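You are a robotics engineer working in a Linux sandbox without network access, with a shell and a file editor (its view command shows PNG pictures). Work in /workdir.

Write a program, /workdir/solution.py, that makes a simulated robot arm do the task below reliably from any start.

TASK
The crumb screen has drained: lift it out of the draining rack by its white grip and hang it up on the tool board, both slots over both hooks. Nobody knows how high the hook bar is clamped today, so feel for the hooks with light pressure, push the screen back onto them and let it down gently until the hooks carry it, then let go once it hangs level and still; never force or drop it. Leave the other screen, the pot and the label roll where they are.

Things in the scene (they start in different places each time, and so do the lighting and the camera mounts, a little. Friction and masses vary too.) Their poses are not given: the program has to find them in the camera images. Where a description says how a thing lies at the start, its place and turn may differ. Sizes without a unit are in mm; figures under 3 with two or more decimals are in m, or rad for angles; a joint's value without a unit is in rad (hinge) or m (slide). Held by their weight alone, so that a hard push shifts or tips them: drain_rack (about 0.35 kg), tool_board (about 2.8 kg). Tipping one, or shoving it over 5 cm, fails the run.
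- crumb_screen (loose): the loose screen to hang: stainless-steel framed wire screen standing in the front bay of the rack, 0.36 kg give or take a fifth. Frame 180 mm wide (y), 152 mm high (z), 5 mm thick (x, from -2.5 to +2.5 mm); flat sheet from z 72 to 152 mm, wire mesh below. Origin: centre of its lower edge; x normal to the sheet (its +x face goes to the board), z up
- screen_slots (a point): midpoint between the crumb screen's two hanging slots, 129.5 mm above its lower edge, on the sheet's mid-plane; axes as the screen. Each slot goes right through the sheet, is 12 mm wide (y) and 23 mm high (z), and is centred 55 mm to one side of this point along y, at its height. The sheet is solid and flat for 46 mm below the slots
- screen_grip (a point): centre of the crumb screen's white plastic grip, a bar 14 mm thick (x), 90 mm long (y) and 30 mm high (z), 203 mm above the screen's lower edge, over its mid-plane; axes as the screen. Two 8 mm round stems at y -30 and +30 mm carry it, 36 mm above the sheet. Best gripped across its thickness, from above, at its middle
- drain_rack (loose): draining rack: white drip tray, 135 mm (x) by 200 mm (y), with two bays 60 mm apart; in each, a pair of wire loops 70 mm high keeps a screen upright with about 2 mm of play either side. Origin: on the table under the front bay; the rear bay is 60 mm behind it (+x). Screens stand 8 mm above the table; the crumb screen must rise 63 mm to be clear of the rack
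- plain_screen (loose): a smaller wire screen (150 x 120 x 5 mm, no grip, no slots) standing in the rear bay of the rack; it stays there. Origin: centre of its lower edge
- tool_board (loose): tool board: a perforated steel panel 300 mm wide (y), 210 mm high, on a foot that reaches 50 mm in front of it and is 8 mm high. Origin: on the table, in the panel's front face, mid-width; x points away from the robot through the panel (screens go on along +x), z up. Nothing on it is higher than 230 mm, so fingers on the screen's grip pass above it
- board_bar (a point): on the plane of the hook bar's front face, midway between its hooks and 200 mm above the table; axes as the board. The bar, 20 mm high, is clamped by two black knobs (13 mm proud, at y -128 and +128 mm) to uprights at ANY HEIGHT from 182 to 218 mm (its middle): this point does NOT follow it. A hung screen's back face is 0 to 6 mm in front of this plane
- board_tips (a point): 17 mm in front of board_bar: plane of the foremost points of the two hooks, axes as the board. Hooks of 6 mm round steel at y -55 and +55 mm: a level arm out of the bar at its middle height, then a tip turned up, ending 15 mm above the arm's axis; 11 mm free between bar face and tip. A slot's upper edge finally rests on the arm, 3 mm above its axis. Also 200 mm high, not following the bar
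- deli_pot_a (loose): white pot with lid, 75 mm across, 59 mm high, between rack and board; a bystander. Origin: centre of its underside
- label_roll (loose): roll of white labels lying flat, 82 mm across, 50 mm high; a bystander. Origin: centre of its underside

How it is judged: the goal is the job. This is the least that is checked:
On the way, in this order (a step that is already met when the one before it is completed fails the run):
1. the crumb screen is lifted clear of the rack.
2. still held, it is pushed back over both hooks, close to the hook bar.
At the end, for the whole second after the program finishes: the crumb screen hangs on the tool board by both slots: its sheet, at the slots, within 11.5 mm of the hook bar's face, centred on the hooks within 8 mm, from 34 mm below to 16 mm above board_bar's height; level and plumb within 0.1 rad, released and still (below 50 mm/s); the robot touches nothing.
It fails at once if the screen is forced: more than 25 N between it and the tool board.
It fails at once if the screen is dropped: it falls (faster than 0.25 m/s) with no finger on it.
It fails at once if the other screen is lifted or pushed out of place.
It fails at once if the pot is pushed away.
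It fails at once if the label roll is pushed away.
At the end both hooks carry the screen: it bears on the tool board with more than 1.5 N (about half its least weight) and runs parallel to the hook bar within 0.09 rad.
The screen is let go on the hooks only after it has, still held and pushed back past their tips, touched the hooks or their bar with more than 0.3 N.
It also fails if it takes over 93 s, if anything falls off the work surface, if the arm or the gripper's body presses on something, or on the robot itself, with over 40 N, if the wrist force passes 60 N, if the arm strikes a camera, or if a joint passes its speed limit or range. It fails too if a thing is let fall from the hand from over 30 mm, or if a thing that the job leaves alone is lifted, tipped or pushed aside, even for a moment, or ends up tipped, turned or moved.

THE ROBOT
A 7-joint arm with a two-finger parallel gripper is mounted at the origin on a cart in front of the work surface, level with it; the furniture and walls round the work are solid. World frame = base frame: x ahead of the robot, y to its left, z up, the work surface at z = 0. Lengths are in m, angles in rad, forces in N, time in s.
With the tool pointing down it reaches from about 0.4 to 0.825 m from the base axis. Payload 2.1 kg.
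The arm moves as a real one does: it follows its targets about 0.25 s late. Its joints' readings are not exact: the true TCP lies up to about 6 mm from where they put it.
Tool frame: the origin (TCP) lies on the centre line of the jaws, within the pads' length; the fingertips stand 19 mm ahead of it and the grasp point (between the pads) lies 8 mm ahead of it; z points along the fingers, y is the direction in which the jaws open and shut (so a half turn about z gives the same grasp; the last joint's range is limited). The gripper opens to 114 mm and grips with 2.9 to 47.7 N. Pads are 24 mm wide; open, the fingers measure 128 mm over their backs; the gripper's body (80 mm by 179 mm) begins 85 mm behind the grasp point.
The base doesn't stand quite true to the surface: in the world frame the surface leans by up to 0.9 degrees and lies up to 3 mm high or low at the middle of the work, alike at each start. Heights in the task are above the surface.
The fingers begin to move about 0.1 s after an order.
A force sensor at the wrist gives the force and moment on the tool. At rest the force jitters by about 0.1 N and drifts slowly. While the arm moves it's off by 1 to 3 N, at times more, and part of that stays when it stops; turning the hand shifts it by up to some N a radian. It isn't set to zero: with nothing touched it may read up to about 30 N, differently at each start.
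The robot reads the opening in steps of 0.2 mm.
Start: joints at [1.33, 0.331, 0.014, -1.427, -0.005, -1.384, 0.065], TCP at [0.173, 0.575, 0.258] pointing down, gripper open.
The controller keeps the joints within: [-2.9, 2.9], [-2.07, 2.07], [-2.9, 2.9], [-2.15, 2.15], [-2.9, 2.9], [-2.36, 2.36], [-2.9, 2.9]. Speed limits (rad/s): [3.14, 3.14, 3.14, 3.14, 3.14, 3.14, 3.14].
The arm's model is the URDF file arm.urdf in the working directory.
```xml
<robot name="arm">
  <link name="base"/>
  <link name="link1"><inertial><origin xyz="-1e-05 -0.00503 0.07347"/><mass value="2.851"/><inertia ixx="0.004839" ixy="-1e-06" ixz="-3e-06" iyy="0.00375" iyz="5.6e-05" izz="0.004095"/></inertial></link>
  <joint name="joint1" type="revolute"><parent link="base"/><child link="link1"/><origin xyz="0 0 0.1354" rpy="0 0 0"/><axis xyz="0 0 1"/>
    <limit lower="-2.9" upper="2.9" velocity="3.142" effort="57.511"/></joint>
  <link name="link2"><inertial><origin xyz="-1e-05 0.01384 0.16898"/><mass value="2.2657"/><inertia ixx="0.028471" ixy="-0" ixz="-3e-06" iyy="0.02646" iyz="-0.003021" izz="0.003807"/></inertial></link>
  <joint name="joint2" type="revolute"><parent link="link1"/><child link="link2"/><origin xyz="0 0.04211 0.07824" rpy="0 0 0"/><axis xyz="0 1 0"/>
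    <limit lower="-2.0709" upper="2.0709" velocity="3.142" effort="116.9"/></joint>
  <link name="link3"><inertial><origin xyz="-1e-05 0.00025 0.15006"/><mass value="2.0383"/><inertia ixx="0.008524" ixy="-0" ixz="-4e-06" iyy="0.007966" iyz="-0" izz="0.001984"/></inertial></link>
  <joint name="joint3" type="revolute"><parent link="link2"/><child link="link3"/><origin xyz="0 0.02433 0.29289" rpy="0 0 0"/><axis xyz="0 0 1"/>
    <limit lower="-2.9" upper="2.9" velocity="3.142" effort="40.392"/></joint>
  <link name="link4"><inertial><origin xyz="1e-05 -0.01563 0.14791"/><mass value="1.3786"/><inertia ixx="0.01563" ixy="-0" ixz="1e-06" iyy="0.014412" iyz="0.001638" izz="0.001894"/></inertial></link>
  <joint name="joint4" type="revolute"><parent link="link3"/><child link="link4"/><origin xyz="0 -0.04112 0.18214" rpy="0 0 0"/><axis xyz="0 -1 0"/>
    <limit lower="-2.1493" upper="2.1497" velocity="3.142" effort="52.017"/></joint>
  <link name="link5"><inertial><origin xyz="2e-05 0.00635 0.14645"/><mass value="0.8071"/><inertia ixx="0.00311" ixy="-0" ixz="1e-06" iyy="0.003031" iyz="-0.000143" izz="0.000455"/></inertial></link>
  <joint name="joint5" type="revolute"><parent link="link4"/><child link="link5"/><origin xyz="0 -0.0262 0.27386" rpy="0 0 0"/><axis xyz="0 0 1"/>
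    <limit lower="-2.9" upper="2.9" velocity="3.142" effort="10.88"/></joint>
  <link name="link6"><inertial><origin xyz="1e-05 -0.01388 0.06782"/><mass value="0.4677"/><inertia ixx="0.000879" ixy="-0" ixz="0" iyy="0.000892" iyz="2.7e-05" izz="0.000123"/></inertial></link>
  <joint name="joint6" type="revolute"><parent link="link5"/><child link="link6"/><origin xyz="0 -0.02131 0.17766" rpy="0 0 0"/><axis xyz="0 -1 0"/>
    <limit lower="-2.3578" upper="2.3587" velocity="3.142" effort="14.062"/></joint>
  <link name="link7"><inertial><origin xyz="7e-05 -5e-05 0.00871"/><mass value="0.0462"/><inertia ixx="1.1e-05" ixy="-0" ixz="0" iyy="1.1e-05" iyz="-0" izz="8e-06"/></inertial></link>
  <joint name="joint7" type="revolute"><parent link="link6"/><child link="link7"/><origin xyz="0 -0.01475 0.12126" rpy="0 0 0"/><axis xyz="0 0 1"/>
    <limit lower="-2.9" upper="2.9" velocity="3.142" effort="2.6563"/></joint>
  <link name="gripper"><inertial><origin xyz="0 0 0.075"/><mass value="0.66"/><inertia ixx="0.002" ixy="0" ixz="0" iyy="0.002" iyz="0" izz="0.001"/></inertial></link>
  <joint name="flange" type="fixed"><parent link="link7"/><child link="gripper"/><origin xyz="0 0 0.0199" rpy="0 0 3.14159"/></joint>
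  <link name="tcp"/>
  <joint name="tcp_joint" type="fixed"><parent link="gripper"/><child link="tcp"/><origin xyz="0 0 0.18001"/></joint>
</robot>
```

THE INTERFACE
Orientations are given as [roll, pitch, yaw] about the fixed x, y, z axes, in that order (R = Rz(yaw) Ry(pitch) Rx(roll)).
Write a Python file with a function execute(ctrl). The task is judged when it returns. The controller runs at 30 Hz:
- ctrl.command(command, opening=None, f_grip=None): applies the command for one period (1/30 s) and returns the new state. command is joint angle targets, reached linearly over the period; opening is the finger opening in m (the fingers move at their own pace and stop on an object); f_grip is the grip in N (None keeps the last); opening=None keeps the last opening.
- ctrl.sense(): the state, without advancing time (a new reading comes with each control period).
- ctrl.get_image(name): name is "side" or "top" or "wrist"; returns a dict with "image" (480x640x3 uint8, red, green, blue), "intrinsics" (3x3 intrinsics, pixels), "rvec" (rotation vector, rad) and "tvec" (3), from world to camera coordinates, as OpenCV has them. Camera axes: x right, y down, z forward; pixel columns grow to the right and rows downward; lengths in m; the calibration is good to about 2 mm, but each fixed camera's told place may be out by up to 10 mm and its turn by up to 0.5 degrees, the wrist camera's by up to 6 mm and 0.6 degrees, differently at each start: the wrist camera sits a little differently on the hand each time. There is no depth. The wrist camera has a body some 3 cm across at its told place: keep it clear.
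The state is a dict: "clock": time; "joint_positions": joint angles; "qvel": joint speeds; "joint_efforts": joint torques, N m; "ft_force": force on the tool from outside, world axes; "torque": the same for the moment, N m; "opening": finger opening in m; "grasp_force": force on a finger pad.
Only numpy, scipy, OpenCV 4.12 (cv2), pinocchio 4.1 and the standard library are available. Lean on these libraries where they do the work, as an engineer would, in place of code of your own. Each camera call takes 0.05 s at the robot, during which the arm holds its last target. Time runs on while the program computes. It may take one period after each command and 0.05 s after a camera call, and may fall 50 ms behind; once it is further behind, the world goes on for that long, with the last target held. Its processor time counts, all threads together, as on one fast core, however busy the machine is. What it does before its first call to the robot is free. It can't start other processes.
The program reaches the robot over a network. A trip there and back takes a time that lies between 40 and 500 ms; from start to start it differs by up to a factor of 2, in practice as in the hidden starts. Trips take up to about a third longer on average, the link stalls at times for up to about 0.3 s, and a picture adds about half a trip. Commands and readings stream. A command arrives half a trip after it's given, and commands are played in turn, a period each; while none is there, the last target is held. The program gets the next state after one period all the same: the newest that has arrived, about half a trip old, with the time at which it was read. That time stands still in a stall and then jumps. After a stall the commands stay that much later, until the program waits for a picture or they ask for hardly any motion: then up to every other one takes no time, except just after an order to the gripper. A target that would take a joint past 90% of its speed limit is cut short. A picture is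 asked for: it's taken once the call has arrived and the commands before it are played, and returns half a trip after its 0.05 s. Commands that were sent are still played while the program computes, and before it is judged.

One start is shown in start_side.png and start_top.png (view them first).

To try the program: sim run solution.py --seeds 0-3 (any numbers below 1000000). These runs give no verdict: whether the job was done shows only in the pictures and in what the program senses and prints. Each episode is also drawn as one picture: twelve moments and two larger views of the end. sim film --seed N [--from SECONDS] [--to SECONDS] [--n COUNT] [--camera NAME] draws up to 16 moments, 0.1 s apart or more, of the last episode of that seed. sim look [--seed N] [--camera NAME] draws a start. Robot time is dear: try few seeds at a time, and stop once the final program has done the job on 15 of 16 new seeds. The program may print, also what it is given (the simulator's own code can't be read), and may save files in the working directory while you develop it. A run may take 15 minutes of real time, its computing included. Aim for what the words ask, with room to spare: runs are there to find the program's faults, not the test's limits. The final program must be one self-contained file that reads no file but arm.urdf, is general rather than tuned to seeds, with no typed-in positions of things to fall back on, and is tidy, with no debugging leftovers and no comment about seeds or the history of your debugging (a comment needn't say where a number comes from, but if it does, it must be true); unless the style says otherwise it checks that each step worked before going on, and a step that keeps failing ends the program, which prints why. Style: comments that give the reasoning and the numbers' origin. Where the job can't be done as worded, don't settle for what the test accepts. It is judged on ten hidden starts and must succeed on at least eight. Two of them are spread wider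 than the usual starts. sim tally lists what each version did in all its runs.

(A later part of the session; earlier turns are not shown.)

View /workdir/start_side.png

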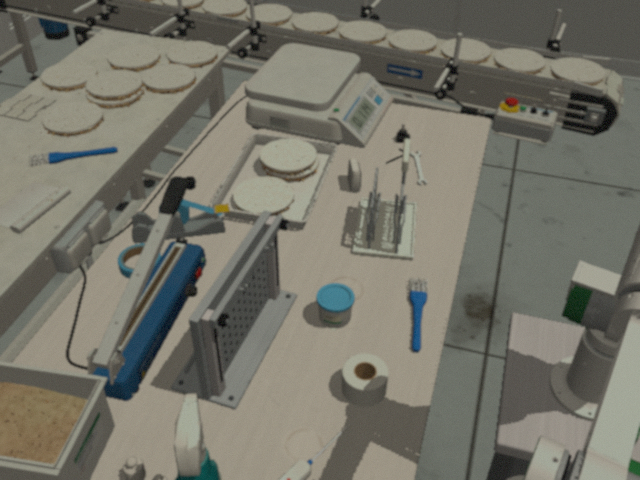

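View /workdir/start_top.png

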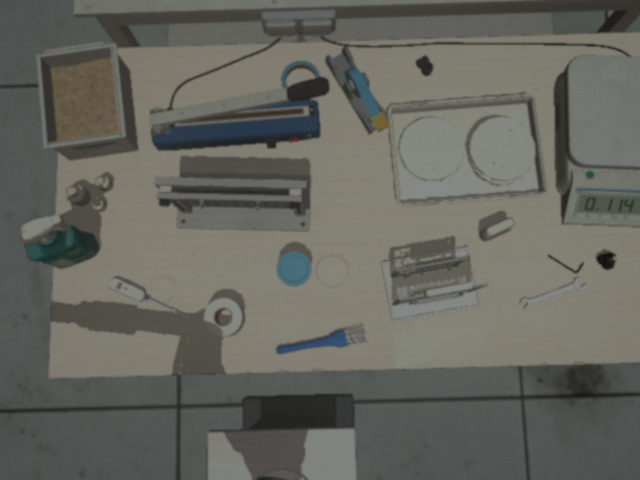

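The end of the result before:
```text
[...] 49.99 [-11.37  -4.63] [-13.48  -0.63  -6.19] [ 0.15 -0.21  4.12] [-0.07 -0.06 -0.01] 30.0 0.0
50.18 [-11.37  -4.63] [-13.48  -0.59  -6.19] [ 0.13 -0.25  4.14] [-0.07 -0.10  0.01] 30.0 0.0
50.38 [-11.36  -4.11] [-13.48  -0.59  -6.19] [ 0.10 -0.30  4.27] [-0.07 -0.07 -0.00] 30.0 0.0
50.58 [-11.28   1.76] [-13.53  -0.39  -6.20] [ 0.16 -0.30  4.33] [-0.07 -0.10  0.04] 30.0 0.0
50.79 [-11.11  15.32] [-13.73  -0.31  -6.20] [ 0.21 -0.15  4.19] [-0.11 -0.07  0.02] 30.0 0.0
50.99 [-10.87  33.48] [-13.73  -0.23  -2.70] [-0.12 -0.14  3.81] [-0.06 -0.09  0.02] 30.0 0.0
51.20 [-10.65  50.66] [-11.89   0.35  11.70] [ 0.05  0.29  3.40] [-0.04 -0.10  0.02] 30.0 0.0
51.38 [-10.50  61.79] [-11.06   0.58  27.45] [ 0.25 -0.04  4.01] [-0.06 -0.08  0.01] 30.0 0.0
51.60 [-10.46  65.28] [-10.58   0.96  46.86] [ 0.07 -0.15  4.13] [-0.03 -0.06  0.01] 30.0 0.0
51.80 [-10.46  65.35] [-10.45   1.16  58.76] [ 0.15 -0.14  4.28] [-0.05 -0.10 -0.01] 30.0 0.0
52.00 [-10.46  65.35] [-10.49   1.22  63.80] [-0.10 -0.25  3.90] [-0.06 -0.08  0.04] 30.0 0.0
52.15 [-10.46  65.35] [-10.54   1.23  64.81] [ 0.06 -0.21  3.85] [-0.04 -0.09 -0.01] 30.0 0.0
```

View /workdir/pics/film_17_1.png

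```bash
cd /workdir; cat > dev/tj.py <<'E'
import sys,pickle,numpy as np
np.set_printoptions(precision=1,suppress=True,linewidth=170,formatter={'float':lambda x:'%6.1f'%x})
log,shots,(bar,slots),mark=pickle.load(open(sys.argv[1],'rb'))
q0=log[mark][0];print(q0*1e3)
for i in range(mark-60,mark+340,6):
    q,k,s=log[i];print('%.2f'%s['clock'],(q-q0)[[0,1,3,5,6]]*1e3,(s['joint_positions']-log[i-12][0])[[0,1,3,5,6]]*1e3)
E
python3 dev/tj.py data/run_87803.pkl; cp data/run_87803.pkl data/first.pkl
```

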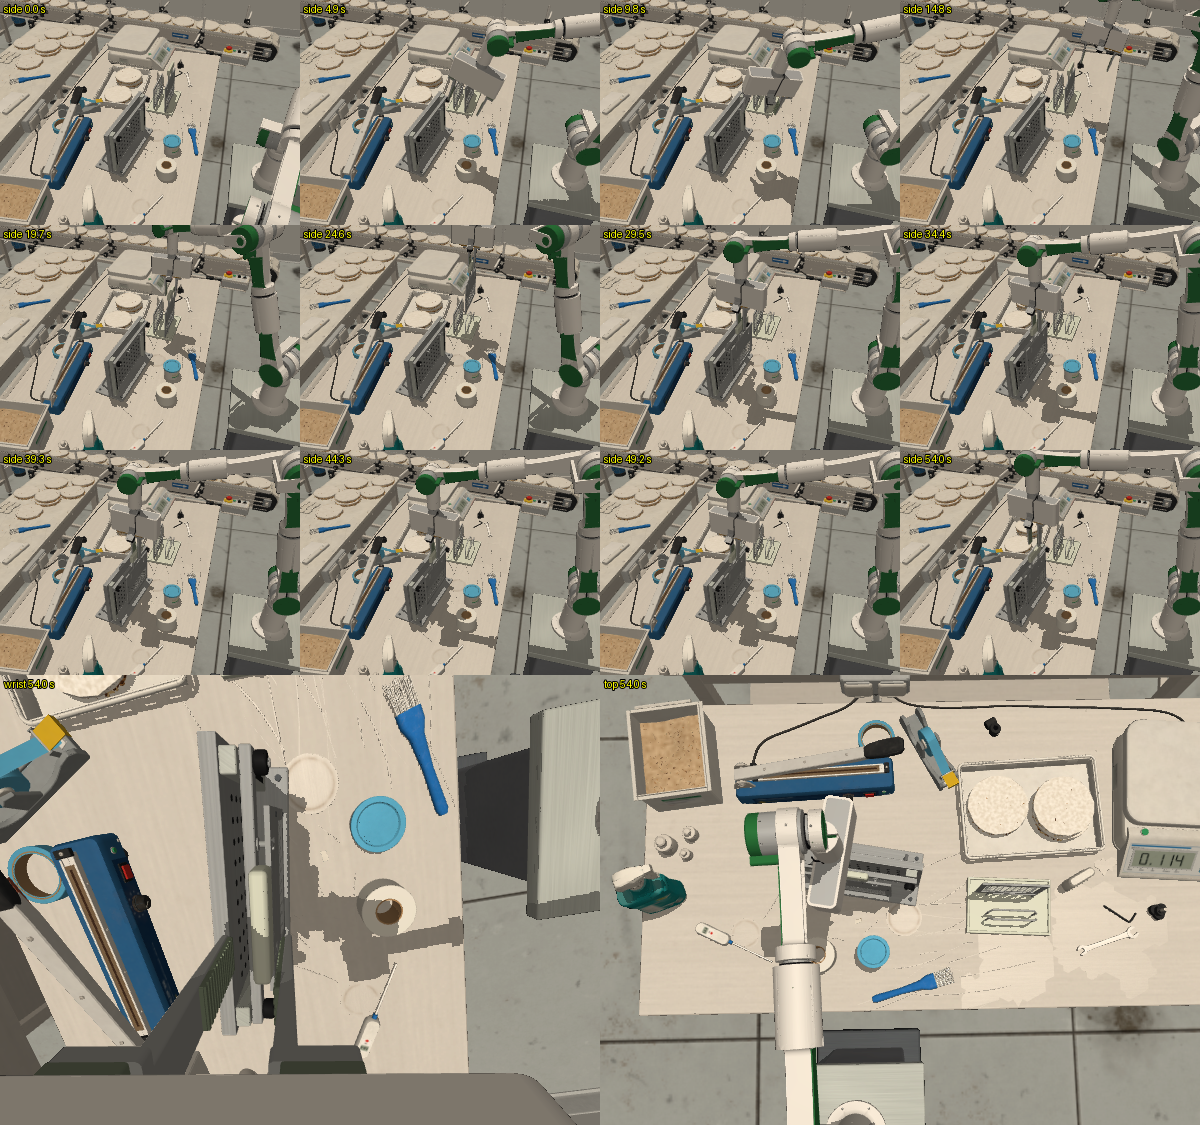

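```text
[  66.6  182.4    0.0 -1556.4    7.1 -1384.8 1802.7]
28.65 [   3.8  -39.6  -11.8  -29.2    2.8] [   0.0   -0.2    0.6   -0.4    0.1]
29.28 [   3.6  -38.1  -11.4  -28.0    2.6] [   0.0   -0.0    0.0    0.0    0.0]
29.52 [   2.9  -30.8   -9.4  -22.5    2.1] [   0.0    0.0    0.0    0.0    0.0]
29.73 [   1.8  -18.9   -5.9  -13.6    1.3] [   0.2    0.0   -0.4    0.0   -0.0]
29.93 [   0.7   -7.4   -2.4   -5.2    0.5] [   0.9   -1.5   -2.4   -1.1    0.1]
30.13 [   0.1   -1.0   -0.4   -0.6    0.1] [   2.0   -2.4   -4.3   -2.0    0.2]
30.32 [   0.0   -0.1   -0.1    0.0    0.0] [   1.6   -3.9   -2.7   -2.9    0.3]
30.53 [   0.0   -0.1   -0.1    0.0    0.0] [   0.5   -2.2   -1.2   -1.7    0.1]
30.73 [   0.0   -0.1   -0.1    0.0    0.0] [   0.0   -0.7   -0.3   -0.5    0.0]
30.93 [   0.0   -0.1   -0.1    0.0    0.0] [  -0.0   -0.2   -0.1   -0.1    0.0]
31.08 [   0.0    0.0    0.0    0.0    0.0] [  -0.0   -0.1   -0.0   -0.0    0.0]
31.32 [  -0.1    0.6    0.7   -0.1   -0.1] [  -0.0   -0.0   -0.0   -0.0    0.0]
31.52 [  -0.3    1.2    1.5   -0.3   -0.3] [  -0.0    0.0   -0.1    0.0    0.0]
31.72 [  -0.4    1.8    2.2   -0.4   -0.4] [   0.1   -0.1   -0.1    0.2    0.0]
31.93 [  -0.5    2.5    3.0   -0.5   -0.5] [   0.2   -0.1   -0.1    0.3    0.0]
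32.13 [  -0.6    3.1    3.7   -0.6   -0.6] [  -0.0   -0.1   -0.1    0.4    0.0]
32.32 [  -0.8    3.7    4.5   -0.8   -0.8] [  -0.0   -0.2   -0.2    0.5    0.0]
32.52 [  -0.9    4.3    5.2   -0.9   -0.9] [  -0.0   -0.2   -0.2    0.3    0.0]
32.71 [  -1.0    4.9    6.0   -1.0   -1.0] [   0.0   -0.2   -0.2    0.1    0.0]
32.93 [  -1.2    5.5    6.7   -1.2   -1.2] [   0.0   -0.1   -0.1    0.1    0.0]
33.12 [  -1.3    6.1    7.4   -1.3   -1.3] [   0.0   -0.1   -0.1    0.0    0.0]
33.33 [  -1.4    6.8    8.2   -1.4   -1.4] [   0.0   -0.1   -0.2    0.0    0.0]
33.52 [  -1.5    7.4    8.9   -1.6   -1.5] [   0.0   -0.1   -0.2    0.0    0.0]
33.73 [  -1.7    8.0    9.7   -1.7   -1.7] [   0.0   -0.1   -0.1    0.0    0.0]
33.91 [  -1.8    8.6   10.4   -1.8   -1.8] [   0.0   -0.2   -0.2    0.0    0.0]
34.12 [  -1.9    9.2   11.2   -2.0   -1.9] [   0.0   -0.1   -0.1   -0.0   -0.1]
34.33 [  -2.1    9.8   11.9   -2.1   -2.0] [   0.0   -0.1   -0.2   -0.3   -1.5]
34.53 [  -2.2   10.5   12.7   -2.2   -2.2] [   0.1   -0.1   -0.4   -0.7   -1.5]
34.73 [  -2.2   10.8   13.1   -2.3   -2.2] [   0.1   -0.2   -0.5   -1.1   -1.5]
34.93 [  -2.2   10.8   13.1   -2.3   -2.2] [   0.1   -0.2   -0.6   -1.5   -1.5]
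35.12 [  -2.2   10.8   13.1   -2.3   -2.2] [   0.1   -0.1   -0.5   -1.8   -1.4]
35.33 [  -2.2   10.8   13.1   -2.3   -2.2] [   0.1   -0.0   -0.4   -1.7   -1.4]
35.52 [  -2.2   10.8   12.9   -2.1   -2.2] [   0.1   -0.0   -0.4   -1.6   -1.2]
35.73 [  -2.2   11.0   11.8   -0.8   -2.2] [   0.1   -0.0   -0.4   -1.4   -0.8]
35.93 [  -2.2   11.3   10.7    0.5   -2.2] [   0.2   -0.0   -0.3   -1.4   -0.6]
36.12 [  -2.2   11.5    9.7    1.8   -2.2] [   0.2   -0.1    0.7   -2.3   -0.4]
36.31 [  -2.2   11.7    8.6    3.1   -2.2] [   0.1   -0.2    1.7   -3.4   -0.4]
36.52 [  -2.2   12.0    7.5    4.4   -2.2] [   0.1   -0.2    2.8   -4.4   -0.4]
36.73 [  -2.1   12.2    6.5    5.7   -2.2] [   0.1   -0.2    3.8   -5.4   -0.5]
36.93 [  -2.1   12.4    5.4    7.0   -2.2] [   0.1   -0.1    4.9   -3.3    0.3]
37.12 [  -2.1   12.7    4.4    8.3   -2.2] [   0.1   -0.2    5.9   -3.8    0.4]
37.33 [  -2.1   12.9    3.3    9.6   -2.2] [   0.1   -0.2    5.8   -3.7    0.4]
37.48 [  -2.1   13.2    2.2   10.9   -2.2] [   0.1   -0.2    6.1   -3.9    0.4]
37.73 [  -2.1   13.4    1.2   12.2   -2.2] [   0.0   -0.1    5.7   -3.2    0.8]
37.92 [  -2.1   13.7    0.1   13.5   -2.2] [   0.0    0.3    5.2   -1.9    3.4]
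38.12 [  -2.0   13.9   -0.9   14.8   -2.2] [  -0.3    1.0    3.3    5.0    5.9]
38.32 [  -2.0   14.2   -2.0   16.1   -2.2] [  -0.4    0.6    3.4    4.4    2.1]
38.53 [  -2.0   14.4   -3.0   17.4   -2.1] [  -0.5    0.3    2.0    1.5    0.8]
38.73 [  -2.0   14.7   -4.0   18.7   -2.1] [  -0.5    0.1    0.8    0.2    0.4]
38.92 [  -2.0   14.9   -5.1   20.0   -2.1] [  -0.5   -0.2    0.5   -1.0    0.2]
38.92 [  -2.0   15.2   -6.1   21.3   -2.1] [  -0.5   -0.4    1.6   -2.3    0.2]
39.33 [  -2.0   15.4   -7.2   22.6   -2.1] [  -0.5   -0.7    0.6   -0.8    0.0]
39.50 [  -1.9   15.7   -8.2   23.9   -2.1] [  -0.5   -0.9    1.2   -1.5    0.0]
39.70 [  -1.9   15.7   -8.2   23.9   -2.1] [  -0.5   -0.8    1.4   -1.7    0.0]
39.85 [  -1.9   15.7   -8.2   23.9   -2.1] [  -0.6   -0.6    1.7   -2.1    0.0]
40.13 [  -1.9   15.7   -8.2   23.9   -2.1] [  -0.3   -0.1    0.3   -0.5    0.0]
40.33 [  -1.9   15.7   -8.2   23.9   -2.1] [  -0.0   -0.0    0.1   -0.1   -0.0]
40.49 [  -2.0   16.2   -7.6   23.8   -2.2] [   0.1   -0.0    0.0   -0.0   -0.0]
40.72 [  -2.3   17.2   -6.3   23.5   -2.4] [   0.1    0.0    0.0   -0.0    0.0]
40.93 [  -2.5   18.2   -5.1   23.3   -2.6] [   0.2   -0.0   -0.6    0.1   -0.0]
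41.12 [  -2.7   19.3   -3.8   23.1   -2.9] [   0.4   -0.2   -1.9    0.4    0.0]
41.29 [  -2.9   20.3   -2.6   22.8   -3.1] [   0.6   -0.4   -3.1    0.6    0.1]
41.46 [  -3.1   21.3   -1.3   22.6   -3.3] [   0.8   -0.5   -3.4    0.6    0.0]
41.73 [  -3.3   22.3   -0.1   22.4   -3.5] [   1.0   -0.3   -0.9   -0.0   -5.3]
41.93 [  -3.5   23.3    1.2   22.1   -3.7] [   1.1   -0.5   -0.8   -0.4   -3.5]
42.12 [  -3.7   24.4    2.5   21.9   -3.9] [   0.7   -0.7   -0.8   -0.8   -1.9]
42.33 [  -3.8   24.5    2.7   21.8   -3.9] [   0.3   -0.8   -0.5   -1.2   -1.2]
```

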